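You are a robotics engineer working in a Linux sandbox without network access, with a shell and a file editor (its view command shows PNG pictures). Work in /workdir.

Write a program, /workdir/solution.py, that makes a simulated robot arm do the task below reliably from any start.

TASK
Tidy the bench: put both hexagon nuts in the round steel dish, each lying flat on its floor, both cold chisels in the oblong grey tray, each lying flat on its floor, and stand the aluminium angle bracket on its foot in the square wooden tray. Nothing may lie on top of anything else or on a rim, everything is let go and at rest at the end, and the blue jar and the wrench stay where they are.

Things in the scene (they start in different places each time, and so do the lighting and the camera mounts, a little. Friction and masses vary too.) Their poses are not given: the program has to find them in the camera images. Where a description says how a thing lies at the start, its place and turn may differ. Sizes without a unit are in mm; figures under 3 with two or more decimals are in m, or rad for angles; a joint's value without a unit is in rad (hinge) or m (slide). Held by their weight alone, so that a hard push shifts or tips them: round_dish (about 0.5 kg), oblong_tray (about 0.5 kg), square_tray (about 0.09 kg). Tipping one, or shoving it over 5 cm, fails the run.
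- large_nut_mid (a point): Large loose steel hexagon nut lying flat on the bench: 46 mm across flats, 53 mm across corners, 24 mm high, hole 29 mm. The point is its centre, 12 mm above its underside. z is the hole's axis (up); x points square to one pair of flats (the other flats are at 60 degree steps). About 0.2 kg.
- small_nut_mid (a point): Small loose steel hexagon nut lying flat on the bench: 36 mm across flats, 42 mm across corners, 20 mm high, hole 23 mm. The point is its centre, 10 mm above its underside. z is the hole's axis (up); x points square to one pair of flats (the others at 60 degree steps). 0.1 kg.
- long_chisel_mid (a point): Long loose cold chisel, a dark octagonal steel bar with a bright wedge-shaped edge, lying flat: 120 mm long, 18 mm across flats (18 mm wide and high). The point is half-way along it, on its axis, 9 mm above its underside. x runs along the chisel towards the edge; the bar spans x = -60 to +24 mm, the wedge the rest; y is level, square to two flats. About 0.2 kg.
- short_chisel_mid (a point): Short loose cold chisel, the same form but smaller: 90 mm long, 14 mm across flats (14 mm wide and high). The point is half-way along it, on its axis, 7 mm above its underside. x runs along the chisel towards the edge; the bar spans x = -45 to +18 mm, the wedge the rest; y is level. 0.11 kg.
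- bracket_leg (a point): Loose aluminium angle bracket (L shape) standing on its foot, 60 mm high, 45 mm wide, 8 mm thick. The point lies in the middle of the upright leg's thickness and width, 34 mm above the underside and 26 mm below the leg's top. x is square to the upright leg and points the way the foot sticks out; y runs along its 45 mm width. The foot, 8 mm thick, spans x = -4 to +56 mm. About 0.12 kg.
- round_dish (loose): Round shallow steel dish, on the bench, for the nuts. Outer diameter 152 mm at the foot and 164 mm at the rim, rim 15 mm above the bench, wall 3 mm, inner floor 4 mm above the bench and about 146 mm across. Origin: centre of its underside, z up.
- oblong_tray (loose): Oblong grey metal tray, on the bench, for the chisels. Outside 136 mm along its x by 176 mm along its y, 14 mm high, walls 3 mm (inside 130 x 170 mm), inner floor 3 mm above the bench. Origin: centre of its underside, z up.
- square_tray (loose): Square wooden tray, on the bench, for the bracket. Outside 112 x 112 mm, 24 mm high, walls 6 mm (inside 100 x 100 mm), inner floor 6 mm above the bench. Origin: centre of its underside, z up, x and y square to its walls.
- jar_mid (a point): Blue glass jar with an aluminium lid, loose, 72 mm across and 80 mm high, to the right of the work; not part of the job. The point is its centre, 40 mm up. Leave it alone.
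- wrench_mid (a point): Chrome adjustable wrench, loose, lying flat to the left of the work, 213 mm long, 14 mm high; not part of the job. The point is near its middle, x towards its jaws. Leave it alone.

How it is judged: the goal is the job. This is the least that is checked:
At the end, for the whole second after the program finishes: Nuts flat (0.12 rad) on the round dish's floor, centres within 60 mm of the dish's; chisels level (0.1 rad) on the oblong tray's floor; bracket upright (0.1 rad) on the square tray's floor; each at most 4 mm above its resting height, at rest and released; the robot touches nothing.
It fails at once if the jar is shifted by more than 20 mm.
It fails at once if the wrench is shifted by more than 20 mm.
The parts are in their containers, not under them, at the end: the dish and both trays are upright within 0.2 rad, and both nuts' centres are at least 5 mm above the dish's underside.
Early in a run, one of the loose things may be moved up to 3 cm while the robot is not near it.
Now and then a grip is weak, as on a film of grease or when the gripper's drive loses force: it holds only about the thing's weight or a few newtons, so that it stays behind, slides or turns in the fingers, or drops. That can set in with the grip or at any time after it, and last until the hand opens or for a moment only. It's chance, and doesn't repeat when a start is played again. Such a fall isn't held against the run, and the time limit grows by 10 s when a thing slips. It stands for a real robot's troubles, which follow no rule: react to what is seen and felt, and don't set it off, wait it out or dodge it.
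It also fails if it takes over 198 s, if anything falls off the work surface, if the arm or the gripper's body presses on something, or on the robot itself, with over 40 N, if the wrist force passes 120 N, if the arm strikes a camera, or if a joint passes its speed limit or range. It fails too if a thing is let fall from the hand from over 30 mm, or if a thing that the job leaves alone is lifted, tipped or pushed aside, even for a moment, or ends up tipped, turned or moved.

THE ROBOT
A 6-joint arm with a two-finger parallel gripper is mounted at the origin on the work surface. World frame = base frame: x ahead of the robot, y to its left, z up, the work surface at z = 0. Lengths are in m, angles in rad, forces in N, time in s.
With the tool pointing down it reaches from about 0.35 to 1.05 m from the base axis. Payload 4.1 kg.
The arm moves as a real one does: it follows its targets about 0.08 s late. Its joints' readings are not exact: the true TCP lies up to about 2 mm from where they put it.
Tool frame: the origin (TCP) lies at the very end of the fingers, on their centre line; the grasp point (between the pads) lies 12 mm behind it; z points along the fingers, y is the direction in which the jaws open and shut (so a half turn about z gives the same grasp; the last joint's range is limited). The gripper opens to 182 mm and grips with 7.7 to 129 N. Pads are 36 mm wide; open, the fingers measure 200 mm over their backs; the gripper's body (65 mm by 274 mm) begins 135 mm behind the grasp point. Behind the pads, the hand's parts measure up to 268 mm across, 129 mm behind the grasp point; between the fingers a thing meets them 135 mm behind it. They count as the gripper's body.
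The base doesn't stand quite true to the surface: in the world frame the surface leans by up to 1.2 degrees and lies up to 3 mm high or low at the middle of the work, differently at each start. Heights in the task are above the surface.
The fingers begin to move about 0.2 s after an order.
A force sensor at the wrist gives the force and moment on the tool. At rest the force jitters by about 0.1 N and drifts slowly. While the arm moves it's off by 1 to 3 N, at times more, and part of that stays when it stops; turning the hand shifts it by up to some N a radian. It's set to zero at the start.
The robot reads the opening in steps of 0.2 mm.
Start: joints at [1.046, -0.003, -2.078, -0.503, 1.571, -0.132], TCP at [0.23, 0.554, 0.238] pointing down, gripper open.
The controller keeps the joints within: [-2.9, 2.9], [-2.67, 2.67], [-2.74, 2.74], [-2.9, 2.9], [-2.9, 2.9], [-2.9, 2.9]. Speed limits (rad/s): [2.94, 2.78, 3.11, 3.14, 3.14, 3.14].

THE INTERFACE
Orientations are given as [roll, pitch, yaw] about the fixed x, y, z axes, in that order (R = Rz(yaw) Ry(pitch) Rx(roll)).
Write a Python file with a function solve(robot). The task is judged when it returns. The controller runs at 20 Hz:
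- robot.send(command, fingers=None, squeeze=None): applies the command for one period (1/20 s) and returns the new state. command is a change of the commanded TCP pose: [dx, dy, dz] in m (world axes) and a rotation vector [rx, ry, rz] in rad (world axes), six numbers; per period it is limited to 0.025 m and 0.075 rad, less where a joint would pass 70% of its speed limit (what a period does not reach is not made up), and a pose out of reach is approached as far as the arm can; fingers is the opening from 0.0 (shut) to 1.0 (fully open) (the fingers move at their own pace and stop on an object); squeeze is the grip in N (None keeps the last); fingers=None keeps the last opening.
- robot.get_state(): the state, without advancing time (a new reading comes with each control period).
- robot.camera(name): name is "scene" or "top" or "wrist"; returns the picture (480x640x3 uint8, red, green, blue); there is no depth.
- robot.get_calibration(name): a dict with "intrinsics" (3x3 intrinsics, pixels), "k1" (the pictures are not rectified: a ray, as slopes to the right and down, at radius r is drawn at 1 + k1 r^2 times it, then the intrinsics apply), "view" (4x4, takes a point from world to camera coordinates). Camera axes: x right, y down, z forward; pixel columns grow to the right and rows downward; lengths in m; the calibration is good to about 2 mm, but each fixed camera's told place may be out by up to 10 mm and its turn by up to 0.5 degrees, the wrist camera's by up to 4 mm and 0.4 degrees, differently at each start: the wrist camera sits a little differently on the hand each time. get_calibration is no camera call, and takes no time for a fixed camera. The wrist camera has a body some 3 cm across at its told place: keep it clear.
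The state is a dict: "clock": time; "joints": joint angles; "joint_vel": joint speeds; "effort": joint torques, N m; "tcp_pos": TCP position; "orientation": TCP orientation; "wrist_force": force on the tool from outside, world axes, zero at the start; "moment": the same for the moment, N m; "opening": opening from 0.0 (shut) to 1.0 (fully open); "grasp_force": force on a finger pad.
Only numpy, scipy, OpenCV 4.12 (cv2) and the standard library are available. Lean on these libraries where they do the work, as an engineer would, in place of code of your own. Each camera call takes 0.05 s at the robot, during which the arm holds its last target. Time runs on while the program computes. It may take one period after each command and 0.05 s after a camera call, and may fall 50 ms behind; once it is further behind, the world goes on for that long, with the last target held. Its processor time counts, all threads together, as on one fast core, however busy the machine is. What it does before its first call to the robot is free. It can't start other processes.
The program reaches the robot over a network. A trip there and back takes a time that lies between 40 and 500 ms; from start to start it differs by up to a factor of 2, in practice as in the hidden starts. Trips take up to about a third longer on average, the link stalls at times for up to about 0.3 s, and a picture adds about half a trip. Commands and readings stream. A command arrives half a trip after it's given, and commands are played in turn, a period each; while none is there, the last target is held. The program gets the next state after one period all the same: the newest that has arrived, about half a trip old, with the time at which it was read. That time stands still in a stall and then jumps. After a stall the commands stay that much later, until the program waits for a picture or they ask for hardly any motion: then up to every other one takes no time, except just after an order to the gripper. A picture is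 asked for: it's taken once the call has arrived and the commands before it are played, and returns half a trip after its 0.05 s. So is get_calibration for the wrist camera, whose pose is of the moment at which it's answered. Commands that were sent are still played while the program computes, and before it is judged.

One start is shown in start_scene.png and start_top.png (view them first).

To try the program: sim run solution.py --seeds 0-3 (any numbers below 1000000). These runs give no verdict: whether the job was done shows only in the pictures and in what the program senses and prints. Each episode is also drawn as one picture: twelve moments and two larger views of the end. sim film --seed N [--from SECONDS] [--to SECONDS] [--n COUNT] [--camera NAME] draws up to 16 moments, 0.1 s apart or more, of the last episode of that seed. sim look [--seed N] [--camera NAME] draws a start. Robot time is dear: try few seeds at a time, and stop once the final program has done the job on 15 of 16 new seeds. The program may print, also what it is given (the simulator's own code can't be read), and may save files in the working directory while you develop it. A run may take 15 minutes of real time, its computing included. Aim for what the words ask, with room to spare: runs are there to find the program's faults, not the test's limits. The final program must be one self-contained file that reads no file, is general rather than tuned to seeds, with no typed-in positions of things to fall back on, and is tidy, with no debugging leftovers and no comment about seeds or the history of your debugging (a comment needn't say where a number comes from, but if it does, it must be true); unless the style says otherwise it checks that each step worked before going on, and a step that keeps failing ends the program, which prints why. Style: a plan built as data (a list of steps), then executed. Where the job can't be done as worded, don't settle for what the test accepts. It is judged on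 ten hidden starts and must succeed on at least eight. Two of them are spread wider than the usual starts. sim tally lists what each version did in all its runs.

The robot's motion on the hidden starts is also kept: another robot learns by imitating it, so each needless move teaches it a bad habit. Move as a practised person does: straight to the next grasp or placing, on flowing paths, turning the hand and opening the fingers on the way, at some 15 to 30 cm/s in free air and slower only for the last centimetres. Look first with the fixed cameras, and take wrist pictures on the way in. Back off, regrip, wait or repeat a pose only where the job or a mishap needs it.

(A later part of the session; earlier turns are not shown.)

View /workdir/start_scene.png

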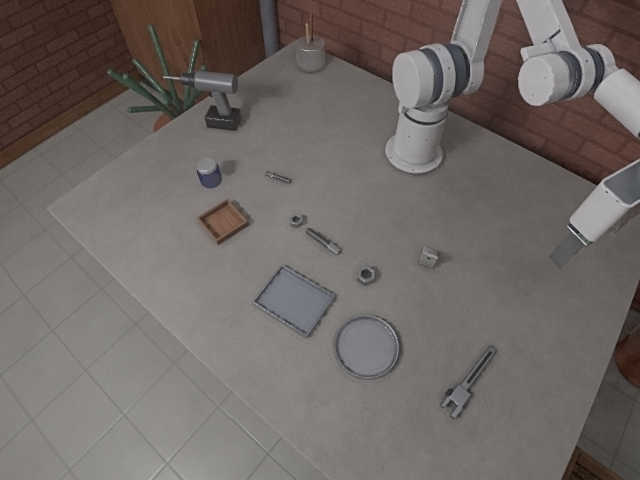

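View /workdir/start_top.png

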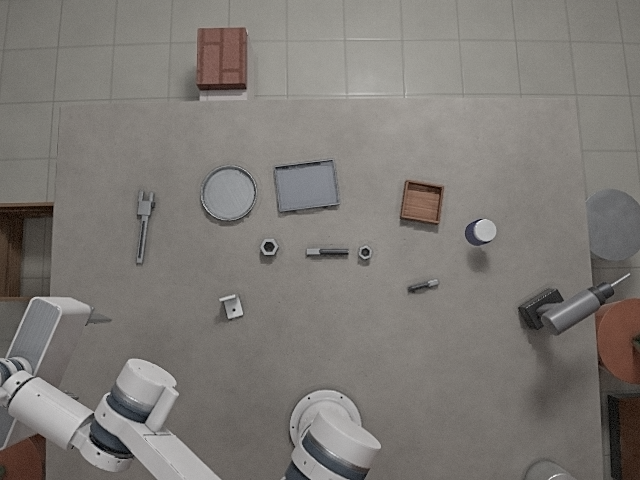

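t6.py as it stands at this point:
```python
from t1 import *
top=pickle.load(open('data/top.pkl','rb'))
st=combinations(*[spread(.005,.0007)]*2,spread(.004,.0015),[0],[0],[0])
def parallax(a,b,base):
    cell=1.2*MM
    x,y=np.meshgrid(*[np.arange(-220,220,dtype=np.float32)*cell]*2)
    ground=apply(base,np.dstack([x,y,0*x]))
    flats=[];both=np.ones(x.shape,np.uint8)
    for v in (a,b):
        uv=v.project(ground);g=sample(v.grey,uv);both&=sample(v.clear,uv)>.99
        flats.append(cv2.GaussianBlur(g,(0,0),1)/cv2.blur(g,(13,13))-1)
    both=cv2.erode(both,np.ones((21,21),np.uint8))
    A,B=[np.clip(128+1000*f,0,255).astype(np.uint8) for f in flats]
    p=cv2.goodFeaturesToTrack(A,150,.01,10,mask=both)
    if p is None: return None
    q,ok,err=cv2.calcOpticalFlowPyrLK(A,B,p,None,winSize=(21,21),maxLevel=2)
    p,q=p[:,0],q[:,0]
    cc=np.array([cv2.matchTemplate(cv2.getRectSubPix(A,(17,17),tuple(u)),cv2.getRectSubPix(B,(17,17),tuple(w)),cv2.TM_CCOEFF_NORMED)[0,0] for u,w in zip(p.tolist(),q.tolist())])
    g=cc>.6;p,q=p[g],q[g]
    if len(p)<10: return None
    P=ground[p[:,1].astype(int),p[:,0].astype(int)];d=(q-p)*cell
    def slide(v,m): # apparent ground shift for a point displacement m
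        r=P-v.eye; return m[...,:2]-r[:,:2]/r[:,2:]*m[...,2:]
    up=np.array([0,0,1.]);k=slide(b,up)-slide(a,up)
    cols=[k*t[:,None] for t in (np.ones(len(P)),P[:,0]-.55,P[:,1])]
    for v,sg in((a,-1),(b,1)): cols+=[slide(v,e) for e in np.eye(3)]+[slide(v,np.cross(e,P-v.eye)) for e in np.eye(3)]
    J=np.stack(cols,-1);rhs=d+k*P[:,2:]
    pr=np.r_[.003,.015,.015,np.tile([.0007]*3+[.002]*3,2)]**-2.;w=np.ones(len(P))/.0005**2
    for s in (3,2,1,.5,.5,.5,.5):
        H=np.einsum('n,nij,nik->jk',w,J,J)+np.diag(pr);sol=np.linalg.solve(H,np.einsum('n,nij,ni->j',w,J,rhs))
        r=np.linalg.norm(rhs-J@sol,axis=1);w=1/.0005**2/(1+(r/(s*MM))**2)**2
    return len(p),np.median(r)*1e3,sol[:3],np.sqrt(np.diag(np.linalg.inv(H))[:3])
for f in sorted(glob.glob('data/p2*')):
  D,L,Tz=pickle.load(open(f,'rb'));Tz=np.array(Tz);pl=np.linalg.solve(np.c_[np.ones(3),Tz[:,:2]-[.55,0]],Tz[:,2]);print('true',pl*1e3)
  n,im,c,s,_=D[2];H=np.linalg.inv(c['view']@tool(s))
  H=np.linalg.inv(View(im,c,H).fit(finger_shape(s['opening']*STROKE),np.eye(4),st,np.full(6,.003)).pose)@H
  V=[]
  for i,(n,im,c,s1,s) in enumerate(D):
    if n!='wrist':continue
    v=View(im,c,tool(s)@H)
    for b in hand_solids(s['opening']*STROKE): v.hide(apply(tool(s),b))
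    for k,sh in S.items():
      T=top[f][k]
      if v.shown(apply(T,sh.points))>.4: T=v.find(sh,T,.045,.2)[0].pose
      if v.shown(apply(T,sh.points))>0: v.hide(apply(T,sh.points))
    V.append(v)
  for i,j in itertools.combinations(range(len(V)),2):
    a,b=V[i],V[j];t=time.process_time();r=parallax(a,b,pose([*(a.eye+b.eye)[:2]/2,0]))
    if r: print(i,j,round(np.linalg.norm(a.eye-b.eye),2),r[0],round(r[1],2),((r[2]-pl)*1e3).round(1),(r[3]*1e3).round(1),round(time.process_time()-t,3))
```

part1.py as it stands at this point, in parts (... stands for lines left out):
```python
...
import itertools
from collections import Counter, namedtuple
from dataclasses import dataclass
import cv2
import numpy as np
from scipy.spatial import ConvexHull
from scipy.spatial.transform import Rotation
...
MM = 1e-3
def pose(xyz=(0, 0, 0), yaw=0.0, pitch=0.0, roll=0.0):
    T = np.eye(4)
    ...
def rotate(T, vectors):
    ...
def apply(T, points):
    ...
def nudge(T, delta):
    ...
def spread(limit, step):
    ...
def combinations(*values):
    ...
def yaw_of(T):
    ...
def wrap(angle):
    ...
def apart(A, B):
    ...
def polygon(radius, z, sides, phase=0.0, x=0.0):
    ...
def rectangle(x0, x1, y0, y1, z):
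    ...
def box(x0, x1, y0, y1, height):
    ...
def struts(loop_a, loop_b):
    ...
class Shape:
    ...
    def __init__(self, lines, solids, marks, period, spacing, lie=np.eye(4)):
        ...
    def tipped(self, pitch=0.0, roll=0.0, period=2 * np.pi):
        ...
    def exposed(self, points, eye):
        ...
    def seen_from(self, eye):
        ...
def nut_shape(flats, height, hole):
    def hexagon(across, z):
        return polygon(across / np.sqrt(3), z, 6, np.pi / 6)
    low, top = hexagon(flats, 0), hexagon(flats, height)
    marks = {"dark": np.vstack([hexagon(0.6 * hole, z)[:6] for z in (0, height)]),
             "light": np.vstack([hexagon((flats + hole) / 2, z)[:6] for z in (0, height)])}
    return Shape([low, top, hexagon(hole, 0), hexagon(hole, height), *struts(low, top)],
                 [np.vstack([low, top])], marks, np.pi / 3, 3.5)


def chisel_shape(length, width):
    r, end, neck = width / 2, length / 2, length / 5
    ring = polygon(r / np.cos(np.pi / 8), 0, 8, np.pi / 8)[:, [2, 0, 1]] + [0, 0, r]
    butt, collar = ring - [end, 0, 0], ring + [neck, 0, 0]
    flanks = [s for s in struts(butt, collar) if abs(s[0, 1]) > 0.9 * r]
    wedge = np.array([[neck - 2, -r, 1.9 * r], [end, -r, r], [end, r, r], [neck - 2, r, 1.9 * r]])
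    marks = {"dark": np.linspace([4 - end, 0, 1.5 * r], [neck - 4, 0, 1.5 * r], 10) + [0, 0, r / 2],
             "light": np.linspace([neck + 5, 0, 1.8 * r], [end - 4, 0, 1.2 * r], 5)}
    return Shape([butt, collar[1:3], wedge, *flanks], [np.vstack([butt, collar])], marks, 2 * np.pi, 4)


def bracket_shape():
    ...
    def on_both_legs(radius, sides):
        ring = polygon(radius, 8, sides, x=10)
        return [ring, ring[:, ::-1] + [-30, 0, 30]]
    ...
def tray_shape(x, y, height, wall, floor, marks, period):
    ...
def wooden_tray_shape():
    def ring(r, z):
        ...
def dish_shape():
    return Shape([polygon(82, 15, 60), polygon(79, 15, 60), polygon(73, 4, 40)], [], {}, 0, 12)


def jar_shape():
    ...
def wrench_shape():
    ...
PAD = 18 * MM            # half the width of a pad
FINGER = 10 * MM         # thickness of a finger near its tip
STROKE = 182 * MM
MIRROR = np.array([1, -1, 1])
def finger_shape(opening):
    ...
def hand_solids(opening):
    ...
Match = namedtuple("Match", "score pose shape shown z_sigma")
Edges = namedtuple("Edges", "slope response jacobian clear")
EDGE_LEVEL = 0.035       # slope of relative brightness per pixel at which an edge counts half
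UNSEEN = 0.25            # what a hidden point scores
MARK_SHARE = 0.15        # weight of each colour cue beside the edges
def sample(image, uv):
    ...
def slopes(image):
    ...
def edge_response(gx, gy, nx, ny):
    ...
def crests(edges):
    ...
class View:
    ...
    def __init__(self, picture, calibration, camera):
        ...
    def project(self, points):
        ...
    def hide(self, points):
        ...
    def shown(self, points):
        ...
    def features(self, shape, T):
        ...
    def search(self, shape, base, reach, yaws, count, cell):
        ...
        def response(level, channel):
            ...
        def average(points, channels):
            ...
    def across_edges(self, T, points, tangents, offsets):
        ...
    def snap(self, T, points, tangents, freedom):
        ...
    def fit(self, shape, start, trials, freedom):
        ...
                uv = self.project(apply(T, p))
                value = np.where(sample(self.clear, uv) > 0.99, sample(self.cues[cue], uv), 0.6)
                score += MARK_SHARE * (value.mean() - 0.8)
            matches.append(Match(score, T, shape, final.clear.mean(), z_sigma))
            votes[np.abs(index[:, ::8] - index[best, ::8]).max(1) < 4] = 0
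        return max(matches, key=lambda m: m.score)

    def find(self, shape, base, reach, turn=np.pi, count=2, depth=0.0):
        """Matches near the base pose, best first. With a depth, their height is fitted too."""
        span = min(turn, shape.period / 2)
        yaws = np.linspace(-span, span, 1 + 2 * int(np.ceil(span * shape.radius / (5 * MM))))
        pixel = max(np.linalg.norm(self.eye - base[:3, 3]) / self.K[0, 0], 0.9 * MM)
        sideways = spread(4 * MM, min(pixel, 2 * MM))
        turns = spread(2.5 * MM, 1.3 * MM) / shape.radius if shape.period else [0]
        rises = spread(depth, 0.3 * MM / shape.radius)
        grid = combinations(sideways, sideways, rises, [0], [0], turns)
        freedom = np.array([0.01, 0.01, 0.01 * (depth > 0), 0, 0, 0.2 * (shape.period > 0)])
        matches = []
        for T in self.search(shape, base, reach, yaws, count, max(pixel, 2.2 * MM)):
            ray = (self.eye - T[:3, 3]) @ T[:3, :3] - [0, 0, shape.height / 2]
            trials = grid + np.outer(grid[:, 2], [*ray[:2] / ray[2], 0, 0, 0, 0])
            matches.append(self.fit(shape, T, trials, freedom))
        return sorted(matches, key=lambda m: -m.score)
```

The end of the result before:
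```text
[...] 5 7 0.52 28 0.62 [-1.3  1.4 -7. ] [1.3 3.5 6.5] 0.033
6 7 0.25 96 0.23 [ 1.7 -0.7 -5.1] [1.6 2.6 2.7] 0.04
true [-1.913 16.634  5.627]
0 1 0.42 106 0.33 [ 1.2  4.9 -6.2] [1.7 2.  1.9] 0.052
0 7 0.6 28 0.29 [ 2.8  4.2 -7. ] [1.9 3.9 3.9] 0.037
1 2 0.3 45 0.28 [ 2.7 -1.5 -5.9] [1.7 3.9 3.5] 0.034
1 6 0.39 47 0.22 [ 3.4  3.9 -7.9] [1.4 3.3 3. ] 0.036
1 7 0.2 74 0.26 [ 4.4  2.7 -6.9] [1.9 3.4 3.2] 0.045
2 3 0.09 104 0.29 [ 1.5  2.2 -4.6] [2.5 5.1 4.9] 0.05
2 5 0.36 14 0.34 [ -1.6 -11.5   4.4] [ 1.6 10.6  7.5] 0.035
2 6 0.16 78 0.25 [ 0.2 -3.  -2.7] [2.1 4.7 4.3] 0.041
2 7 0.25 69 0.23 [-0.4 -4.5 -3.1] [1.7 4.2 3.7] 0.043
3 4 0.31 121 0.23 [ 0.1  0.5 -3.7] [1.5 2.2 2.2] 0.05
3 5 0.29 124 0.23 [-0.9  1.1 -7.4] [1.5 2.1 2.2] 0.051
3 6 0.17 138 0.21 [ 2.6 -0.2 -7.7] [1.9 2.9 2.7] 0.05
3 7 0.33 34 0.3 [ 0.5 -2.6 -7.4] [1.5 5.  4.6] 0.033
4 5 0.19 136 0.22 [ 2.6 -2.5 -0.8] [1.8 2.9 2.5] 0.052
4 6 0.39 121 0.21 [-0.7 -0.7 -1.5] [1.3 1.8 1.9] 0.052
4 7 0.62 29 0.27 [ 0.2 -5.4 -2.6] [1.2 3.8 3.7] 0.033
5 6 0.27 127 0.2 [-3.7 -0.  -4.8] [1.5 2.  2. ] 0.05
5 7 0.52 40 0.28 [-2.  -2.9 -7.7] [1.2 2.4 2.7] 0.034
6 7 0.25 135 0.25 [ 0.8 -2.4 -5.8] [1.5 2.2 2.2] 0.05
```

```bash
cd /workdir; cat > t7.py <<'E'
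src=open('t6.py').read().replace("    return len(p),","    g=r<.0012;Q=P+np.c_[d,0*d[:,0]];COR.append((f,i,j,a.project(P[g]),b.project(Q[g])))\n    return len(p),").replace("    V.append(v)","    V.append(v);CAM[f,len(V)-1]=(tool(s),H,s['joints']);PL[f]=pl").replace("if r: print","if 0: print")
COR=[];CAM={};PL={};exec(src)
from scipy.optimize import least_squares
K=c['intrinsics'];k1=c['k1'];Fs=list(PL);keys=list(CAM)
def run(fi,fr):
  def res(x):
    f_,cx,cy,k=K[0,0]+x[0]*fi,K[0,2]+x[1]*fi,K[1,2]+x[2]*fi,k1+x[3]*.01*fi
    hs=x[4:13].reshape(3,3)*MM*fr;pls=x[13:22].reshape(3,3)*MM;vn=x[22:].reshape(-1,6)*MM
    C={key:nudge(nudge(CAM[key][0],vn[n]),np.r_[0,0,0,hs[Fs.index(key[0])]])@CAM[key][1] for n,key in enumerate(keys)}
    def g(f,i,uv):
      d=(uv-[cx,cy])/f_;u=d
      for _ in range(6):u=d/(1+k*(u*u).sum(1,keepdims=True))
      T=C[f,i];r=np.c_[u,np.ones(len(u))]@T[:3,:3].T;p=PL[f]+pls[Fs.index(f)];n=np.array([-p[1],-p[2],1])
      return (T[:3,3]+r*((p[0]-.55*p[1]-n@T[:3,3])/(r@n))[:,None])[:,:2]
    return np.concatenate([((g(f,i,a)-g(f,j,b))/.0003).ravel() for f,i,j,a,b in COR]+[x[:4]/5,x[4:13]/8,x[13:22]/20,(x[22:].reshape(-1,6)/[.7,.7,.7,1.5,1.5,1.5]).ravel()])
  s=least_squares(res,np.zeros(22+6*len(keys)),loss='soft_l1',max_nfev=12);x=s.x
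  print('cost',s.cost,len(s.fun),'intr',x[:4],'\nrot',x[4:13],'\nplane err',x[13:22],'\nview noise',x[22:].reshape(-1,6).std(0))
run(0,0);run(0,1);run(1,1)
E
OMP_NUM_THREADS=2 python3 t7.py
```

```text
true [-1.497  1.215 14.039]
true [ -1.613 -19.482  -1.772]
true [-1.913 16.634  5.627]
cost 13280.634112893506 7304 intr [0. 0. 0. 0.] 
rot [0. 0. 0. 0. 0. 0. 0. 0. 0.] 
plane err [-19.872  -0.399  -3.048 -18.447  -0.508  -3.515 -19.047  -0.719  -3.328] 
view noise [2.606 3.986 1.345 1.218 0.609 0.503]
cost 12956.9574370507 7304 intr [0. 0. 0. 0.] 
rot [ 2.336 -0.956  0.181  1.188 -1.252  0.066  0.125 -1.74  -0.491] 
plane err [-19.795  -0.56   -2.722 -18.413  -0.692  -3.455 -18.965  -0.834  -3.205] 
view noise [2.623 4.016 1.275 1.187 0.585 0.46 ]
cost 4470.769114575917 7304 intr [-18.407   1.402  -0.903  -0.651] 
rot [ 1.637  0.075 -0.215  0.79  -0.245 -0.103  0.55  -0.06  -0.748] 
plane err [-6.312  0.153 -1.156 -5.686  0.5   -1.11  -6.005  0.575 -1.363] 
view noise [1.087 2.183 0.856 0.519 0.169 0.262]
```

```bash
cd /workdir; sed -i "s/^K=c\[/c=D[2][2];K=c[/" t7.py; OMP_NUM_THREADS=2 python3 t7.py
```

```text
true [-1.497  1.215 14.039]
true [ -1.613 -19.482  -1.772]
true [-1.913 16.634  5.627]
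cost 2063.967411705262 7304 intr [0. 0. 0. 0.] 
rot [0. 0. 0. 0. 0. 0. 0. 0. 0.] 
plane err [-0.296  2.091 -6.365  0.61   1.605 -4.021 -0.086  1.061 -3.901] 
view noise [0.638 1.491 1.202 1.645 1.626 1.525]
cost 1993.1120232696842 7304 intr [0. 0. 0. 0.] 
rot [4.782 1.697 1.383 3.12  1.941 2.115 2.478 2.782 0.765] 
plane err [-0.219  2.605 -3.058  0.629  2.512 -1.929 -0.03   2.822 -2.197] 
view noise [0.509 1.526 0.693 1.048 1.602 1.468]
cost 1968.9072591389595 7304 intr [ 1.763  1.016  0.321 -0.088] 
rot [ 4.973  1.638 -0.062  2.344  2.354  1.639  1.704  2.479 -0.947] 
plane err [-1.939  3.676 -1.652 -1.153  4.275 -1.206 -1.681  4.34  -1.601] 
view noise [0.315 1.523 0.721 0.739 2.269 1.519]
```

```bash
cd /workdir; python3 - <<'E'
s=open('part1.py').read()
s=s.replace("ring[:, ::-1] + [-30, 0, 30]","ring[:, ::-1] + [-30, 0, 36]")
s=s.replace("low, top = hexagon(flats, 0), hexagon(flats, height)","low, top = hexagon(flats - 0.6, 0), hexagon(flats - 0.6, height)      # the edges are bevelled")
s=s.replace("polygon(82, 15, 60), polygon(79, 15, 60), polygon(73, 4, 40)], []","polygon(81.3, 15, 60), polygon(78.3, 15, 60), polygon(72.5, 4, 40)], []")
s=s.replace("[butt, collar[1:3], wedge, *flanks], [np","[butt, butt, wedge, wedge[1:3], wedge[::3], collar[1:3], *flanks],\n                 [np")
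a=s.index("    def find(self")
s=s[:a]+'''    def find(self, shape, base, reach, turn=np.pi, count=2, depth=0.0, lean=0.0):
        """Matches near the base pose, best first. depth and lean free their height and tilt."""
        yaws = spread(min(turn, shape.period / 2), 5 * MM / shape.radius)
        pixel = max(np.linalg.norm(self.eye - base[:3, 3]) / self.K[0, 0], 0.9 * MM)
        sideways = spread(4 * MM, min(pixel, 2 * MM))
        turns = spread(2.5 * MM, 1.3 * MM) / shape.radius if shape.period else [0]
        leans = spread(lean, 0.1)
        grid = combinations(sideways, sideways, spread(depth, 0.3 * MM / shape.radius), leans, leans, turns)
        freedom = np.array([0.01, 0.01, 0.01 * (depth > 0), lean, lean, 0.2 * (shape.period > 0)])
        matches = []
        for T in self.search(shape, base, reach, yaws, count, max(pixel, 2.2 * MM)):
            ray = (self.eye - T[:3, 3]) @ T[:3, :3] - [0, 0, shape.height / 2]
            trials = grid + np.outer(grid[:, 2], [*ray[:2] / ray[2], 0, 0, 0, 0])
            matches.append(self.fit(shape, T, trials, freedom))
        return sorted(matches, key=lambda m: -m.score)

'''
open('part1.py','w').write(s)
E
cat > part2.py <<'E'

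# ---------------------------------------------------------------- the things and the bench

Grasp = namedtuple("Grasp", "tool width cost")       # tool: the TCP's pose in the part's frame
TIP_GAP = 4.5 * MM       # least height of the fingertips above a surface
SLANT = np.pi / 4        # a fallen part is taken at this slant and set down at the opposite one


@dataclass(eq=False)
class Thing:
    name: str
    shape: Shape
    gauge: float = 0.0           # how well its apparent size tells its height; 0 if it doesn't
    pose: np.ndarray = None
    rough: np.ndarray = None     # its pose in the top camera, until the wrist camera has seen it

    def points(self):
        return apply(self.pose, self.shape.points)


@dataclass(eq=False)
class Container(Thing):
    floor: np.ndarray = None     # outline of the inner floor
    slots: list = None           # poses on the floor at which a part may be set down

    def room(self, points):
        """How far inside the floor's outline each point lies."""
        sides = ConvexHull(self.floor[:, :2]).equations
        return -(apply(np.linalg.inv(self.pose), points)[:, :2] @ sides[:, :2].T + sides[:, 2]).max(1)


@dataclass(eq=False)
class Part(Thing):
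    home: Container = None
    grasps: list = None
    lies: list = None            # its shape in each way it can come to rest, the proper one first
    checked: bool = False        # seen lying properly in its container

    def is_home(self):
        level = self.pose[:3, 2] @ self.home.pose[:3, 2] > np.cos(0.06)
        return self.shape is self.lies[0] and level and self.home.room(self.points()).min() > -1 * MM


def jaws(xyz, yaw, width, cost=0.0, slant=0.0):
    """A grasp from above and its twin with the hand turned half round."""
    return [Grasp(pose(np.array(xyz) * MM, yaw, slant, np.pi) @ pose(yaw=half), width * MM, cost)
            for half in (0, np.pi)]


def make_nut(name, flats, height, hole, dish):
    shape = nut_shape(flats, height, hole)
    grasps = [g for k in range(3) for g in jaws([0, 0, 0.3 * height], np.pi / 2 + k * np.pi / 3, flats)]
    grasps += jaws([flats / 2 - 17, 0, 17], 0, flats * 2 / np.sqrt(3), 3, -SLANT)
    return Part(name, shape, 1.5 * MM, home=dish, grasps=grasps,
                lies=[shape, shape.tipped(pitch=np.pi / 2, period=np.pi)])


def make_chisel(name, length, width, tray):
    shape, balance = chisel_shape(length, width), -0.058 * length
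    grasps = [g for off in (0, -8, 8, -16) for g in jaws([balance + off, 0, width / 3], 0, width, abs(off) / 10)]
    return Part(name, shape, home=tray, grasps=grasps, lies=[shape])


def make_bracket(tray):
    shape = bracket_shape()
    grasps = jaws([-26, 0, 26], np.pi / 2, 8) + jaws([-16, 0, 22], 0, 45, 2) + jaws([-12, 0, 24], 0, 45, 3, SLANT)
    grasps += [g for slant in (SLANT, -SLANT) for g in jaws([-26, 0, 36], np.pi / 2, 8, 3, slant)]
    fallen = [shape.tipped(roll=np.pi / 2), shape.tipped(roll=-np.pi / 2), shape.tipped(pitch=-np.pi / 2)]
    return Part("bracket", shape, 2.5 * MM, home=tray, grasps=grasps, lies=[shape, *fallen])


def make_containers():
    def slots(x, z, sides, turns):
        return [pose(yaw=2 * np.pi * i / sides) @ pose([x * MM, 0, z * MM], 2 * np.pi * k / turns)
                for i in range(sides) for k in range(turns)]
    return [Container("round dish", dish_shape(), 2.2 * MM,
                      floor=polygon(73, 4, 32) * MM, slots=slots(33, 4, 12, 12)),
            Container("oblong tray", tray_shape(68, 88, 14, 3, 3, {}, np.pi), 1.2 * MM,
                      floor=rectangle(-65, 65, -85, 85, 3) * MM, slots=slots(25, 3, 2, 4)),
            Container("square tray", wooden_tray_shape(), 1.5 * MM,
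                      floor=rectangle(-50, 50, -50, 50, 6) * MM, slots=slots(2, 6, 4, 1))]


class Mishap(Exception):
    """A step didn't work."""


class Bench:
    """What is known of the surface and of everything on it."""

    CENTRE = np.array([0.55, 0.0])
    EXTENT = (0.32, 0.62)
    GOOD = 0.33              # least score of a match in the wrist camera

    def __init__(self):
        dish, oblong, square = self.containers = make_containers()
        self.bystanders = [Thing("jar", jar_shape()), Thing("wrench", wrench_shape())]
        self.parts = [make_nut("large nut", 46, 24, 28.6, dish), make_nut("small nut", 36, 20, 22.6, dish),
                      make_bracket(square),
                      make_chisel("long chisel", 120, 18, oblong), make_chisel("short chisel", 90, 14, oblong)]
        self.things = self.containers + self.bystanders + self.parts
        self.heights = []        # x, y, z and sigma of each sounding of the surface
        self.shifts = []         # wrist camera's place minus top camera's, per thing
        self.fit_surface()

    def fit_surface(self):
        """A robust plane through the soundings: height at the centre and two slopes."""
        data = np.reshape(self.heights, (-1, 4))
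        A = np.c_[np.ones(len(data)), data[:, :2] - self.CENTRE] / data[:, 3:]
        z, weight = data[:, 2] / data[:, 3], np.ones(len(data))
        for _ in range(8):
            self.covariance = np.linalg.inv(A.T * weight @ A + np.diag(np.array([2.5 * MM, 0.012, 0.012]) ** -2))
            self.plane = self.covariance @ (A.T * weight) @ z
            weight = 1 / (1 + ((z - A @ self.plane) / 2) ** 2)

    def on_surface(self, T):
        """The pose on the bench with T's place and turn."""
        z = self.plane @ np.r_[1, T[:2, 3] - self.CENTRE]
        return pose([*T[:2, 3], z], 0, -self.plane[1], self.plane[2]) @ pose(yaw=yaw_of(T))

    def doubt(self, T):
        """Standard deviation of the surface's height under a pose."""
        a = np.r_[1, T[:2, 3] - self.CENTRE]
        return np.sqrt(a @ self.covariance @ a)

    def gap(self, points):
        """Least height of the points above the bench or the container floor beneath them."""
        ground = self.plane[0] + (points[:, :2] - self.CENTRE) @ self.plane[1:]
        for container in self.containers:
            ground += container.floor[0, 2] * (container.room(points) > -3 * MM)
        return (points[:, 2] - ground).min()

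    def settle(self, thing, eye=None):
        """Bring a thing to rest on what is beneath it, along the line of sight if it was just seen."""
        ray = np.array([0, 0, 1.0]) if eye is None else eye - thing.points().mean(0)
        thing.pose = pose(-self.gap(thing.points()) * ray / ray[2]) @ thing.pose

    def obstacles(self, part):
        return np.vstack([t.points() for t in self.things if t is not part])

    def survey(self, view):
        """Find everything in the top camera; what is found is masked, so it can't be found twice."""
        for thing in self.things:
            match = view.find(thing.shape, pose([*self.CENTRE, 0]), self.EXTENT, count=4)[0]
            if match.score < 0.15:
                raise Mishap(f"the top camera doesn't show the {thing.name}")
            thing.pose = thing.rough = match.pose
            view.hide(thing.points())

    def track(self, view, thing):
        """Look for a thing near its known pose in a wrist picture."""
        if view.shown(thing.points()) < 0.35:
            return False
        contained = thing in self.parts and self.is_contained(thing)
        sounding = thing.gauge and not contained and thing.pose[2, 2] > 0.999
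        base = self.on_surface(thing.pose) if sounding else thing.pose
        matches = view.find(thing.shape, base, 0.015 if contained else 0.04 if thing.rough is None else 0.06,
                            0.45 if thing in self.parts else 0.2, 3 if thing in self.parts else 2,
                            depth=max(4 * MM, 2.5 * self.doubt(base)) if sounding else 0)
        match = matches[0]
        needed = self.GOOD + (0.1 if thing.rough is None and apart(match.pose, base) > 8 * MM else 0)
        if match.score < needed or match.shown < (0.7 if thing in self.parts else 0.45):
            return False
        thing.pose = match.pose
        if sounding and match.shown > 0.7:
            self.heights.append([*match.pose[:3, 3], thing.gauge / match.shown ** 2])
        return True

    def is_contained(self, part):
        return any(c.room(part.points()).max() > -3 * MM for c in self.containers)

    def update(self, view, skip=None):
        """Correct the poses and the surface from a wrist picture; returns the things seen."""
        contained = [p for p in self.parts if p is not skip and p.rough is None and self.is_contained(p)]
        seen = [t for t in self.containers + contained if self.track(view, t)]
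        self.fit_surface()
        unmasked = view.clear.copy()
        for thing in self.things:
            if thing not in (*self.containers, *contained, skip):
                self.settle(thing)
                if self.track(view, thing):
                    seen.append(thing)
            if thing in seen:
                view.hide(thing.points())
        view.clear = unmasked
        self.fit_surface()
        for thing in self.things:
            if thing in self.containers + self.bystanders:
                ray = view.eye - thing.pose[:3, 3] if thing in seen else np.array([0, 0, 1.0])
                rise = (self.on_surface(thing.pose) - thing.pose)[2, 3]
                thing.pose = self.on_surface(pose(ray / ray[2] * rise) @ thing.pose)
            else:
                self.settle(thing, view.eye if thing in seen else None)
                thing.checked = thing.is_home() and (thing in seen or thing.checked)
            if thing in seen and thing.rough is not None:
                self.shifts.append((thing.pose - thing.rough)[:3, 3])
                thing.rough = None
        for thing in self.things:
            if thing.rough is not None:
                thing.pose = self.on_surface(pose(np.median([np.zeros(3), *self.shifts], 0)) @ thing.rough)
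        return seen

    def rediscover(self, view, part, near, reach):
        """Find a part that may have fallen in any way, even against a rim; True if it is found."""
        for thing in self.bystanders + self.parts:
            if thing is not part:
                view.hide(thing.points())
        base = self.on_surface(near) @ pose([0, 0, 2 * MM])
        matches = [m for shape in part.lies for m in view.find(shape, base, reach, count=4)]
        spot = max(matches, key=lambda m: m.score)
        if any(np.abs(c.room(apply(spot.pose, spot.shape.points)) + 3 * MM).min() < 5 * MM for c in self.containers):
            slope = min(0.35, 7 * MM / spot.shape.radius + 0.1 * (spot.shape.radius < 0.04))
            for a in np.arange(8) * np.pi / 4:
                leaning = nudge(spot.pose, np.array([0, 0, 7 * MM, slope * np.cos(a), slope * np.sin(a), 0]))
                matches += view.find(part.lies[0], leaning, 0.025, count=1, lean=0.1)
        best = max(matches, key=lambda m: m.score - 0.04 * (m.pose[2, 2] < 0.999 or m.shape is not part.lies[0]))
        if best.score < self.GOOD + 0.04:
            return False
        part.pose, part.shape, part.rough = best.pose, best.shape, None
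        self.settle(part, view.eye)
        return True


# ---------------------------------------------------------------- choosing grasps and places

Choice = namedtuple("Choice", "tool grasp opening clearance")
MAX_TWIST = 2.4          # of the hand against the arm, inside the last joint's range
AMPLE = 9 * MM           # clearance beyond which more is no better
RELEASE = 6 * MM         # how far each finger opens to let go


def coordinates(T):
    """A tool pose as x, y, z, its slant from straight down (2) and a yaw the last joint can reach."""
    axis = np.cross([0, 0, -1], T[:3, 2])
    slant = axis / np.sinc(np.arccos(np.clip(-T[2, 2], -0.99, 1)) / np.pi)
    bearing = np.arctan2(T[1, 3], T[0, 3])
    yaw = bearing + wrap(yaw_of(cv2.Rodrigues(-slant)[0] @ T[:3, :3]) - bearing)
    return np.r_[T[:3, 3], slant[:2], yaw]


def tool_pose(q):
    return nudge(pose(q[:3]), np.r_[0, 0, 0, q[3:5], 0]) @ pose(yaw=q[5], roll=np.pi)


def box_distance(points, centre, half):
    d = np.abs(points - centre) - half
    return np.min(np.linalg.norm(d.clip(0), axis=1) + d.max(1).clip(None, 0), initial=1.0)


def hand_clearance(tool, opening, obstacles):
    """Least distance from the fingers and the gripper's body to the obstacle points."""
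    p = apply(np.linalg.inv(tool), obstacles)
    p[:, 1] = np.abs(p[:, 1])
    return min(box_distance(p, [0, (opening + FINGER) / 2, -0.07], [PAD, FINGER / 2, 0.07]),
               box_distance(p[p[:, 2] < -0.1], [0, 0, -0.22], [0.035, 0.137, 0.08]))


def above_ground(bench, tool, opening):
    """The tool pose, raised if need be to keep every corner of the fingertips off the surface."""
    y = opening / 2 + FINGER
    gap = bench.gap(apply(tool, rectangle(-PAD, PAD, -y, y, 0)))
    return pose([0, 0, max(0, max(TIP_GAP, min(3 * bench.doubt(tool), 7 * MM)) - gap)]) @ tool


def awkwardness(tool, start):
    """A cost for turning the hand from the start coordinates to a pose; infinite if it can't be had."""
    q = coordinates(tool)
    wrist = tool[:3, 3] - 0.35 * tool[:3, 2]
    twist = abs(q[5] - np.arctan2(wrist[1], wrist[0]))
    if twist > MAX_TWIST or np.hypot(*q[3:5]) > SLANT + 0.1:
        return np.inf
    reach = np.hypot(*wrist[:2])
    return 0.6 * abs(q[5] - start[5]) + 0.25 * twist ** 2 + 20 * max(0, 0.42 - reach, reach - 0.9)


def choose_grasp(bench, part, start, obstacles):
    """The handiest grasp that has room, and how wide to open for it."""
    obstacles = obstacles[np.hypot(*(obstacles[:, :2] - part.pose[:2, 3]).T) < 0.3]
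    turns = (0, np.pi) if part.shape.period == np.pi else (0,)
    options = []
    for turn, grasp in itertools.product(turns, part.grasps):
        tool = part.pose @ pose(yaw=turn) @ part.shape.lie @ grasp.tool
        cost = grasp.cost + awkwardness(tool, start)
        if cost < np.inf:
            tool = above_ground(bench, tool, grasp.width + 20 * MM)
            for play in np.array([16, 12, 9, 7, 5, 4]) * MM:
                opening = grasp.width + 2 * play
                clearance = min(play, hand_clearance(tool, opening, obstacles), AMPLE)
                options.append((cost + 6 * (1 - clearance / AMPLE) ** 2 - play,
                                Choice(tool, grasp, opening, clearance)))
    if not options:
        raise Mishap("it lies in a way the hand can't take")
    return min(options, key=lambda option: option[0])[1]


def choose_slot(bench, part, grasp, start):
    """The free slot of the part's container that takes the least turning and travel."""
    home, shape = part.home, part.lies[0]
    obstacles = bench.obstacles(part)
    obstacles = obstacles[np.hypot(*(obstacles[:, :2] - home.pose[:2, 3]).T) < 0.3]
    low, high = shape.points.min(0), shape.points.max(0)
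    tools = [home.pose @ slot @ grasp.tool for slot in home.slots]
    costs = [awkwardness(T, start) + 3 * np.hypot(*(T[:2, 3] - start[:2])) for T in tools]
    best, best_cost, best_clearance = None, np.inf, -1
    for i in np.argsort(costs):
        if costs[i] >= best_cost:
            break
        around = apply(np.linalg.inv(home.pose @ home.slots[i]), obstacles)
        clearance = min(hand_clearance(tools[i], grasp.width + 2 * RELEASE, obstacles),
                        box_distance(around, (low + high) / 2, (high - low) / 2), AMPLE)
        cost = costs[i] + 12 * (1 - clearance / AMPLE) ** 2
        if cost < best_cost:
            best, best_cost, best_clearance = home.slots[i], cost, clearance
    if best_clearance < 0:
        raise Mishap(f"there is no room in the {home.name}")
    return home.pose @ best


# ---------------------------------------------------------------- the arm

PERIOD = 0.05
FAST, BRISK, SLOW = 0.28, 0.16, 0.04     # m/s: travel, rising and sinking, the last centimetre
TURN_RATE = 1.2
SQUEEZE = 25             # N: firm, yet a part gives way in the fingers before the wrist is overloaded
BUMP = 12                # N that count as running into something
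INNER_REACH = 0.38


def measured_pose(state):
    return pose(state["tcp_pos"], *state["orientation"][::-1])


class Arm:
    """Smooth motion, the gripper and the wrist camera."""

    def __init__(self, robot):
        self.robot = robot
        self.state = robot.get_state()
        self.target = coordinates(measured_pose(self.state))
        self.lens = self.mount = None

    @property
    def opening(self):
        return self.state["opening"] * STROKE

    def calibrate_camera(self):
        """Correct the wrist camera's told mount by where it sees the open fingers."""
        picture = self.robot.camera("wrist")
        self.lens = self.robot.get_calibration("wrist")
        self.state = self.robot.get_state()
        told = np.linalg.inv(self.lens["view"] @ measured_pose(self.state))
        sideways = spread(5 * MM, 0.7 * MM)
        trials = combinations(sideways, sideways, spread(4 * MM, 1.5 * MM), [0], [0], [0])
        match = View(picture, self.lens, told).fit(finger_shape(self.opening), np.eye(4), trials, np.full(6, 0.003))
        self.mount = np.linalg.inv(match.pose) @ told if match.score > 0.3 else told

    def look(self):
        picture = self.robot.camera("wrist")
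        self.state = self.robot.get_state()
        tool = measured_pose(self.state)
        view = View(picture, self.lens, tool @ self.mount)
        for solid in hand_solids(self.opening):
            view.hide(apply(tool, solid))
        return view

    def send(self, q, opening=None):
        turn = cv2.Rodrigues(tool_pose(q)[:3, :3] @ tool_pose(self.target)[:3, :3].T)[0].ravel()
        fingers = None if opening is None else opening / STROKE
        self.state = self.robot.send(np.r_[q[:3] - self.target[:3], turn], fingers, SQUEEZE)
        self.target = q

    def trajectory(self, legs):
        """Coordinates for each period along (pose, speed) legs, with corners and ends rounded off."""
        corners, times = [self.target], [0.0]
        for T, speed in legs:
            corners.append(coordinates(T))
            d = corners[-1] - corners[-2]
            times.append(times[-1] + max(np.linalg.norm(d[:3]) / speed, 1e-3,
                                         (2 * np.hypot(*d[3:5]) + abs(d[5])) / TURN_RATE))
        window = np.hanning(14)[1:-1]
        t = np.arange(2 - len(window), times[-1] / PERIOD + len(window)) * PERIOD
        return np.transpose([np.convolve(np.interp(t, times, c), window / window.sum(), "valid")
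                             for c in np.transpose(corners)])

    def move(self, legs, opening=None, open_above=-np.inf, until=None):
        """Follow the legs, setting the fingers once above a height. False if `until` cut it short."""
        for q in self.trajectory(legs):
            step = q - self.target
            order = opening if q[2] > open_above else None
            self.send(q, order)
            if order is not None:
                opening = None
            if until and until():
                if step[2] > -0.2 * MM:
                    for share in (0.8, 0.6, 0.4, 0.2):
                        self.send(self.target + share * step)
                return False
        return True

    def descend(self, tool, clear_height, opening=None):
        """Line up above a pose and sink onto it. False if the hand met something on the way."""
        rest = self.state["wrist_force"][2]
        over = max(0.02, min(clear_height, self.target[2]) - tool[2, 3])
        legs = [(pose([0, 0, over]) @ tool, BRISK), (pose([0, 0, 0.01]) @ tool, BRISK), (tool, SLOW)]
        if self.move(legs, opening, until=lambda: self.state["wrist_force"][2] - rest > BUMP):
            return True
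        self.send(np.r_[self.target[:2], min(self.state["tcp_pos"][2], self.target[2] + 0.02), self.target[3:]])
        return False

    def close(self):
        """Shut the fingers until they stop; returns the opening."""
        before, last, since = self.opening, self.opening, self.state["clock"]
        self.send(self.target, 0.0)
        for _ in range(60):
            if abs(self.opening - last) > 0.5 * MM:
                last, since = self.opening, self.state["clock"]
            still = self.state["clock"] - since
            if last < before - 2 * MM and still > (0.04 if self.state["grasp_force"] > SQUEEZE / 2 else 0.25):
                break
            self.send(self.target)
        return self.opening

    def release(self):
        """Open the fingers a little; True once they are seen to have let go."""
        held = self.opening
        self.send(self.target, held + 2 * RELEASE)
        for _ in range(60):
            if self.opening > held + 1.5 * MM:
                return True
            self.send(self.target)
        return False


# ---------------------------------------------------------------- the steps

HOVER = 0.085            # height of the TCP for the picture before a grasp
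LOOKOUT = 0.14           # and for a wider look
HEADROOM = 0.025         # over whatever the hand passes


class Job:
    """The actions a plan is made of. Each raises a Mishap if it doesn't work."""

    def __init__(self, robot):
        self.bench = Bench()
        self.robot, self.arm = robot, Arm(robot)
        self.hold = None         # the grasp on the part in the hand

    def fixed_view(self, name):
        calibration = self.robot.get_calibration(name)
        return View(self.robot.camera(name), calibration, np.linalg.inv(calibration["view"]))

    def skyline(self, a, b, radius, part=None):
        """The greatest height of anything but the part within a radius of the way from a to b."""
        points = self.bench.obstacles(part)
        way, offset = b[:2] - a[:2], points[:, :2] - a[:2]
        along = (offset @ way / (way @ way + 1e-9)).clip(0, 1)
        near = np.hypot(*(offset - along[:, None] * way).T) < radius
        return np.max(points[near, 2], initial=max(self.bench.on_surface(pose(p[:3]))[2, 3] for p in (a, b)))

    def travel(self, goal, opening=None, part=None):
        """Arc over whatever is in the way to the goal (or above it), with the part if one is held."""
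        start, end = self.arm.target, coordinates(goal)
        hang = self.hold.tool[2, 3] if part else 0.0
        radius = max(part.shape.radius, 0.04) + 0.035 if part else 0.07
        height = self.skyline(start, end, radius, part) + hang + HEADROOM
        first, last = (np.r_[q[:2], max(q[2], height), q[3:]] for q in (start, end))
        middle = (first + last) / 2
        middle[:2] *= max(1, min(INNER_REACH + 0.03, np.hypot(*end[:2])) / np.hypot(*middle[:2]))
        legs = [(tool_pose(first), BRISK), (tool_pose(middle), FAST), (tool_pose(last), FAST)]
        return self.arm.move(legs, opening, height - HEADROOM, self.has_slipped if part else None)

    def has_slipped(self):
        return self.arm.opening < max(0.75 * self.hold.width, self.hold.width - 9 * MM)

    def lose(self, part):
        """Note where the part left the hand, and give the step up."""
        part.pose = self.bench.on_surface(measured_pose(self.arm.state) @ np.linalg.inv(self.hold.tool))
        self.hold = None
        raise Mishap("it slipped out of the fingers")

    def lookout(self, spot):
        """Go over a spot with the hand upright and open, and take a wrist picture."""
        q = self.arm.target
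        twist = np.clip(q[5] - np.arctan2(q[1], q[0]), -1.5, 1.5)
        yaw = np.arctan2(spot[1, 3], spot[0, 3]) + twist
        self.travel(pose([*spot[:2, 3], LOOKOUT], yaw, 0, np.pi) @ pose([-0.02, 0, 0]), 0.09)
        return self.arm.look()

    def find(self, part):
        """After a mishap: look where the part was last; failing that, where the fixed cameras show it."""
        bench = self.bench
        for camera in (None, "scene", "top"):
            if camera is None or bench.rediscover(self.fixed_view(camera), part, pose([*bench.CENTRE, 0]), bench.EXTENT):
                view = self.lookout(part.pose)
                bench.update(view, part)
                if bench.rediscover(view, part, part.pose, 0.13):
                    part.checked = part.is_home()
                    return
        raise Mishap("no camera shows it")

    def approach(self, part):
        """Come over the part, turned and opened for the grasp, and see exactly where it lies."""
        choice = choose_grasp(self.bench, part, self.arm.target, self.bench.obstacles(part))
        hover = choice.tool @ pose([-0.015, 0, 0])
        hover[2, 3] = part.pose[2, 3] + max(HOVER, part.shape.height + 0.045)
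        self.travel(hover, max(choice.opening, 0.05))
        if part not in self.bench.update(self.arm.look()):
            raise Mishap("it isn't where it was")

    def grasp(self, part):
        arm = self.arm
        choice = choose_grasp(self.bench, part, arm.target, self.bench.obstacles(part))
        if choice.clearance < 1 * MM:
            raise Mishap("there is no room for the fingers")
        spot = choice.tool[:3, 3]
        if not arm.descend(choice.tool, self.skyline(arm.target, spot, 0.06) + HEADROOM, choice.opening):
            raise Mishap("the fingers met something")
        width = arm.close()
        if abs(width - choice.grasp.width) > 2.5 * MM:
            arm.release()
            raise Mishap(f"the fingers closed to {width / MM:.1f} mm, not {choice.grasp.width / MM:.0f} mm")
        # The jaws centre and square the part; along the pads it stays where it lay.
        frames = [part.pose @ pose(yaw=turn) @ part.shape.lie @ choice.grasp.tool for turn in (0, np.pi)]
        meant = min(frames, key=lambda T: np.abs(T - choice.tool).sum())
        off = (arm.state["tcp_pos"] - meant[:3, 3]) @ meant[:3, :3]
        self.hold = Grasp(choice.grasp.tool @ pose([off[0], 0, off[2]]), width, 0)
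        part.shape = part.lies[0]

    def carry(self, part):
        """Bring the part over its slot, and see the container and how the part sits in the hand."""
        slot = choose_slot(self.bench, part, self.hold, self.arm.target)
        if not self.travel(pose([0, 0, 0.04]) @ slot @ self.hold.tool, part=part):
            self.lose(part)
        view = self.arm.look()
        if self.has_slipped():
            self.lose(part)
        view.hide(apply(self.see_in_hand(view, part), part.shape.points))
        if part.home not in self.bench.update(view, part) and part.home.rough is not None:
            raise Mishap(f"the {part.home.name} isn't where it was")

    def see_in_hand(self, view, part):
        """Follow the part if it has slid or turned between the pads; returns its pose."""
        tool = measured_pose(self.arm.state)
        held = Shape(*part.shape.source, 0, part.shape.spacing, np.linalg.inv(self.hold.tool))
        freedom, play = np.array([0.001, 0.001, 0.001, 0, 0.02, 0]), spread(2 * MM, MM)
        firm = view.fit(held, tool, combinations(play, play, [0], [0], [0], [0]), freedom)
        slides = combinations(play, [0], np.arange(0, part.shape.height / 2, 2 * MM), [0], spread(0.1, 0.05), [0])
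        loose = max((view.fit(held, tool @ pose(pitch=a), slides, freedom) for a in spread(0.5, 0.25)),
                    key=lambda m: m.score)
        if loose.score > max(firm.score + 0.12, Bench.GOOD):
            print(f"the {part.name} has shifted in the fingers")
            self.hold = self.hold._replace(tool=self.hold.tool @ np.linalg.inv(loose.pose) @ tool)
        return tool @ np.linalg.inv(self.hold.tool)

    def set_down(self, part):
        arm = self.arm
        slot = choose_slot(self.bench, part, self.hold, arm.target)
        tool = above_ground(self.bench, pose([0, 0, 0.5 * MM]) @ slot @ self.hold.tool, self.hold.width)
        arm.descend(tool, tool[2, 3] + 0.03)
        if self.has_slipped():
            self.lose(part)
        if not arm.release():
            raise Mishap("the fingers don't open")
        part.pose, self.hold = slot, None

    def withdraw(self, _):
        """Rise clear of the last part, and see what lies around it."""
        self.arm.move([(tool_pose(np.r_[self.arm.target[:2], LOOKOUT, 0, 0, self.arm.target[5]]), BRISK)])
        self.bench.update(self.arm.look())

    def check(self, part):
        """For a part that no wrist picture has shown in its container: ask the fixed cameras."""
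        for camera in ("scene", "top"):
            view = self.fixed_view(camera)
            home = view.find(part.home.shape, part.home.pose, 0.025, 0.03)[0].pose
            expected = pose((home - part.home.pose)[:3, 3]) @ part.pose
            if part.is_home() and view.find(part.shape, expected, 0.009, 0.1)[0].score > 0.3:
                part.checked = True
                return
        raise Mishap(f"it can't be seen in the {part.home.name}")


# ---------------------------------------------------------------- the plan

Step = namedtuple("Step", "action part")
FETCH = (Job.approach, Job.grasp, Job.carry, Job.set_down)
FETCH_AGAIN = (Job.find, Job.grasp, Job.carry, Job.set_down)
DELIVER = (Job.carry, Job.set_down)
MAX_MISHAPS = 5          # for each part


def make_plan(bench, start):
    """Fetch the parts in the order of least travel. A crowded part waits for its neighbour,
    and the thin chisels wait until a few pictures have fixed the height of the bench."""
    fixed = np.vstack([t.points() for t in bench.containers + bench.bystanders])
    crowding = Counter()
    for part, other in itertools.permutations(bench.parts, 2):
        if apart(part.pose, other.pose) < 0.13:
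            alone, beside = (choose_grasp(bench, part, start, points).clearance
                             for points in (fixed, np.vstack([fixed, other.points()])))
            crowding[part, other] = (alone - beside) / AMPLE

    def cost(order):
        origins = [pose(start[:3])] + [part.home.pose for part in order]
        return (sum(apart(origin, part.pose) for origin, part in zip(origins, order))
                + sum(crowding[pair] for pair in itertools.combinations(order, 2))
                + sum(penalty for penalty, part in zip((1.0, 0.15), order) if not part.gauge))

    order = min(itertools.permutations(bench.parts), key=cost)
    return ([Step(action, part) for part in order for action in FETCH]
            + [Step(Job.withdraw, None)] + [Step(Job.check, part) for part in order])


def repaired(plan, part, in_hand):
    """The rest of the plan, with the steps that a part needs after a mishap put in front."""
    rest = [step for step in plan if step.part is not part and step.action is not Job.withdraw]
    checks = [step for step in rest if step.action is Job.check]
    return ([Step(action, part) for action in (DELIVER if in_hand else FETCH_AGAIN)]
            + [step for step in rest if step not in checks]
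            + [Step(Job.withdraw, None), Step(Job.check, part)] + checks)


def execute(job, plan):
    mishaps = Counter()
    while plan:
        (action, part), *plan = plan
        if part and part.checked:
            continue
        try:
            action(job, part)
        except Mishap as mishap:
            print(f"{action.__name__} failed for the {part.name}: {mishap}")
            mishaps[part] += 1
            if mishaps[part] >= MAX_MISHAPS:
                print(f"Stopped: the {part.name} keeps failing.")
                return
            plan = repaired(plan, part, job.hold is not None)
    print("Done: every part was seen in its container.")


def solve(robot):
    job = Job(robot)
    try:
        job.bench.survey(job.fixed_view("top"))
    except Mishap as mishap:
        print(f"Stopped: {mishap}.")
        return
    job.arm.calibrate_camera()
    execute(job, make_plan(job.bench, job.arm.target))
E
cat part1.py part2.py > solution.py
cat > hook.py <<'E'

import pickle, time, functools
np.set_printoptions(precision=1,suppress=True,linewidth=170)
LOG=dict(pics=[],states=[],ev=[],fits=[])
class Rec:
    def __init__(s,r): s.r=r
    def __getattr__(s,n): return getattr(s.r,n)
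    def camera(s,n):
        im=s.r.camera(n); LOG['pics'].append([n,im,s.r.get_state(),None if n=='wrist' else s.r.get_calibration(n),None]); return im
_send=Arm.send
def send(self,q,opening=None):
    _send(self,q,opening); LOG['states'].append((q,opening,self.state))
Arm.send=send
_find=View.find
def find(self,shape,base,*a,**k):
    M=_find(self,shape,base,*a,**k); m=M[0]
    name=[t.name for t in JOB.bench.things if t.shape is shape or shape in getattr(t,'lies',[])][0]
    LOG['fits'].append(dict(pic=len(LOG['pics'])-1,name=name,score=m.score,shown=m.shown,pose=m.pose,base=base,depth=k.get('depth',0),uv=self.project(apply(m.pose,self.features(shape,m.pose)[0]))))
    return M
View.find=find
def wrapstep(f):
    @functools.wraps(f)
    def g(job,part):
        t=job.arm.state['clock'];n=len(LOG['states']);k=len(LOG['fits'])
        try: f(job,part)
        finally:
            s=job.arm.state;F=[np.linalg.norm(x[2]['wrist_force']) for x in LOG['states'][n:]] or [0]
            fs=' '.join(f"{x['name'][:2]}{x['name'].split()[-1][0]}:{x['score']:.2f}/{x['shown']:.1f}/{apart(x['pose'],x['base'])*1e3:.0f}" for x in LOG['fits'][k:])
            LOG['ev'].append(f"{t:5.1f} {f.__name__:9}{part.name if part else '':13} F{max(F):4.0f} op {job.arm.opening*1e3:.1f} gf {s['grasp_force']:.0f} err {(s['tcp_pos']-job.arm.target[:3])*1e3} "+(f"pl {job.bench.plane*1e3} {fs}" if fs else ''))
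    return g
for n in 'approach grasp carry set_down find withdraw check'.split(): setattr(Job,n,wrapstep(getattr(Job,n)))
FETCH,FETCH_AGAIN,DELIVER=[tuple(getattr(Job,a.__name__) for a in L) for L in (FETCH,FETCH_AGAIN,DELIVER)]
_init=Job.__init__
def init(self,r):
    global JOB; JOB=self; _init(self,r)
Job.__init__=init
_solve=solve
def after(job): pass
def solve(robot):
    try: _solve(Rec(robot)); after(JOB)
    finally:
        k=int(LOG['pics'][0][3]['view'][2,3]*1e6);LOG['lens']=JOB.arm.lens;LOG['mount']=JOB.arm.mount;LOG['plane']=JOB.bench.plane
        LOG['final']={t.name:t.pose for t in JOB.bench.things}
        print('key',k)
        if VERBOSE: print('\n'.join(LOG['ev']))
        pickle.dump(LOG,open(f'/workdir/data/r_{k}.pkl','wb'))
VERBOSE=1
E
cat > fake.py <<'E'
# offline smoke test: ideal arm, recorded first pictures
import pickle,sys,numpy as np,time
import solution as S
from scipy.spatial.transform import Rotation as R
D=pickle.load(open('data/p2_1260841.pkl','rb'))[0]
class F:
    def __init__(s): s.s=dict(D[2][3]);s.f=1
    def get_state(s): return dict(s.s)
    def camera(s,n): return [d for d in D if d[0]==n][0][1]
    def get_calibration(s,n): return [d for d in D if d[0]==n][0][2]
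    def send(s,c,fingers=None,squeeze=None):
        assert np.linalg.norm(c[:3])<.025 and np.linalg.norm(c[3:])<.075
        s.s['tcp_pos']=s.s['tcp_pos']+c[:3];s.s['orientation']=(R.from_rotvec(c[3:])*R.from_euler('xyz',s.s['orientation'])).as_euler('xyz');s.s['clock']+=.05
        if fingers is not None: s.s['opening']=fingers or W[0]/.182
        return dict(s.s)
W=[0];cg=S.choose_grasp
def c2(*a):
    t=time.process_time();r=cg(*a);W[0]=r.grasp.width;print(a[1].name,S.coordinates(r.tool).round(3),r.opening,r.clearance,round(time.process_time()-t,3));return r
S.choose_grasp=c2
cs=S.choose_slot
def c3(*a):
    t=time.process_time();r=cs(*a);print('  slot',S.coordinates(r@a[2].tool).round(3),round(time.process_time()-t,3));return r
S.choose_slot=c3
S.Bench.track=lambda *a:True
f=F();S.solve(f);print(f.s['clock'])
E
OMP_NUM_THREADS=1 python3 fake.py
```

```text
bracket [0.531 0.214 0.026 0.    0.    0.113] 0.04 0.009000000000000001 0.007
bracket [0.531 0.214 0.026 0.    0.    0.113] 0.04 0.009000000000000001 0.007
  slot [ 0.627  0.316  0.032 -0.    -0.     0.018] 0.001
  slot [ 0.627  0.316  0.032 -0.    -0.     0.018] 0.001
small nut [ 0.445  0.395  0.007 -0.    -0.    -0.233] 0.068 0.009000000000000001 0.005
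small nut [ 0.445  0.395  0.007 -0.    -0.    -0.233] 0.068 0.009000000000000001 0.005
  slot [ 0.667 -0.057  0.011  0.    -0.    -0.   ] 0.008
  slot [ 0.667 -0.057  0.011  0.    -0.    -0.   ] 0.007
long chisel [ 0.514 -0.017  0.007 -0.    -0.    -1.404] 0.05 0.009000000000000001 0.008
long chisel [ 0.514 -0.017  0.007 -0.    -0.    -1.404] 0.05 0.009000000000000001 0.009
  slot [ 0.613 -0.253  0.01   0.     0.    -1.577] 0.001
  slot [ 0.613 -0.253  0.01   0.     0.    -1.577] 0.001
short chisel [ 0.413 -0.11   0.007  0.     0.    -0.138] 0.046 0.009000000000000001 0.004
short chisel [ 0.413 -0.11   0.007  0.     0.    -0.138] 0.046 0.009000000000000001 0.004
  slot [ 0.662 -0.265  0.01  -0.    -0.    -1.577] 0.002
  slot [ 0.662 -0.265  0.01  -0.    -0.    -1.577] 0.001
large nut [ 0.498 -0.283  0.007  0.     0.    -1.153] 0.078 0.009000000000000001 0.005
large nut [ 0.498 -0.283  0.007  0.     0.    -1.153] 0.078 0.009000000000000001 0.006
  slot [ 0.733 -0.057  0.011  0.    -0.    -0.   ] 0.018
  slot [ 0.733 -0.057  0.011  0.    -0.    -0.   ] 0.012
Done: every part was seen in its container.
35.65000000000011
```

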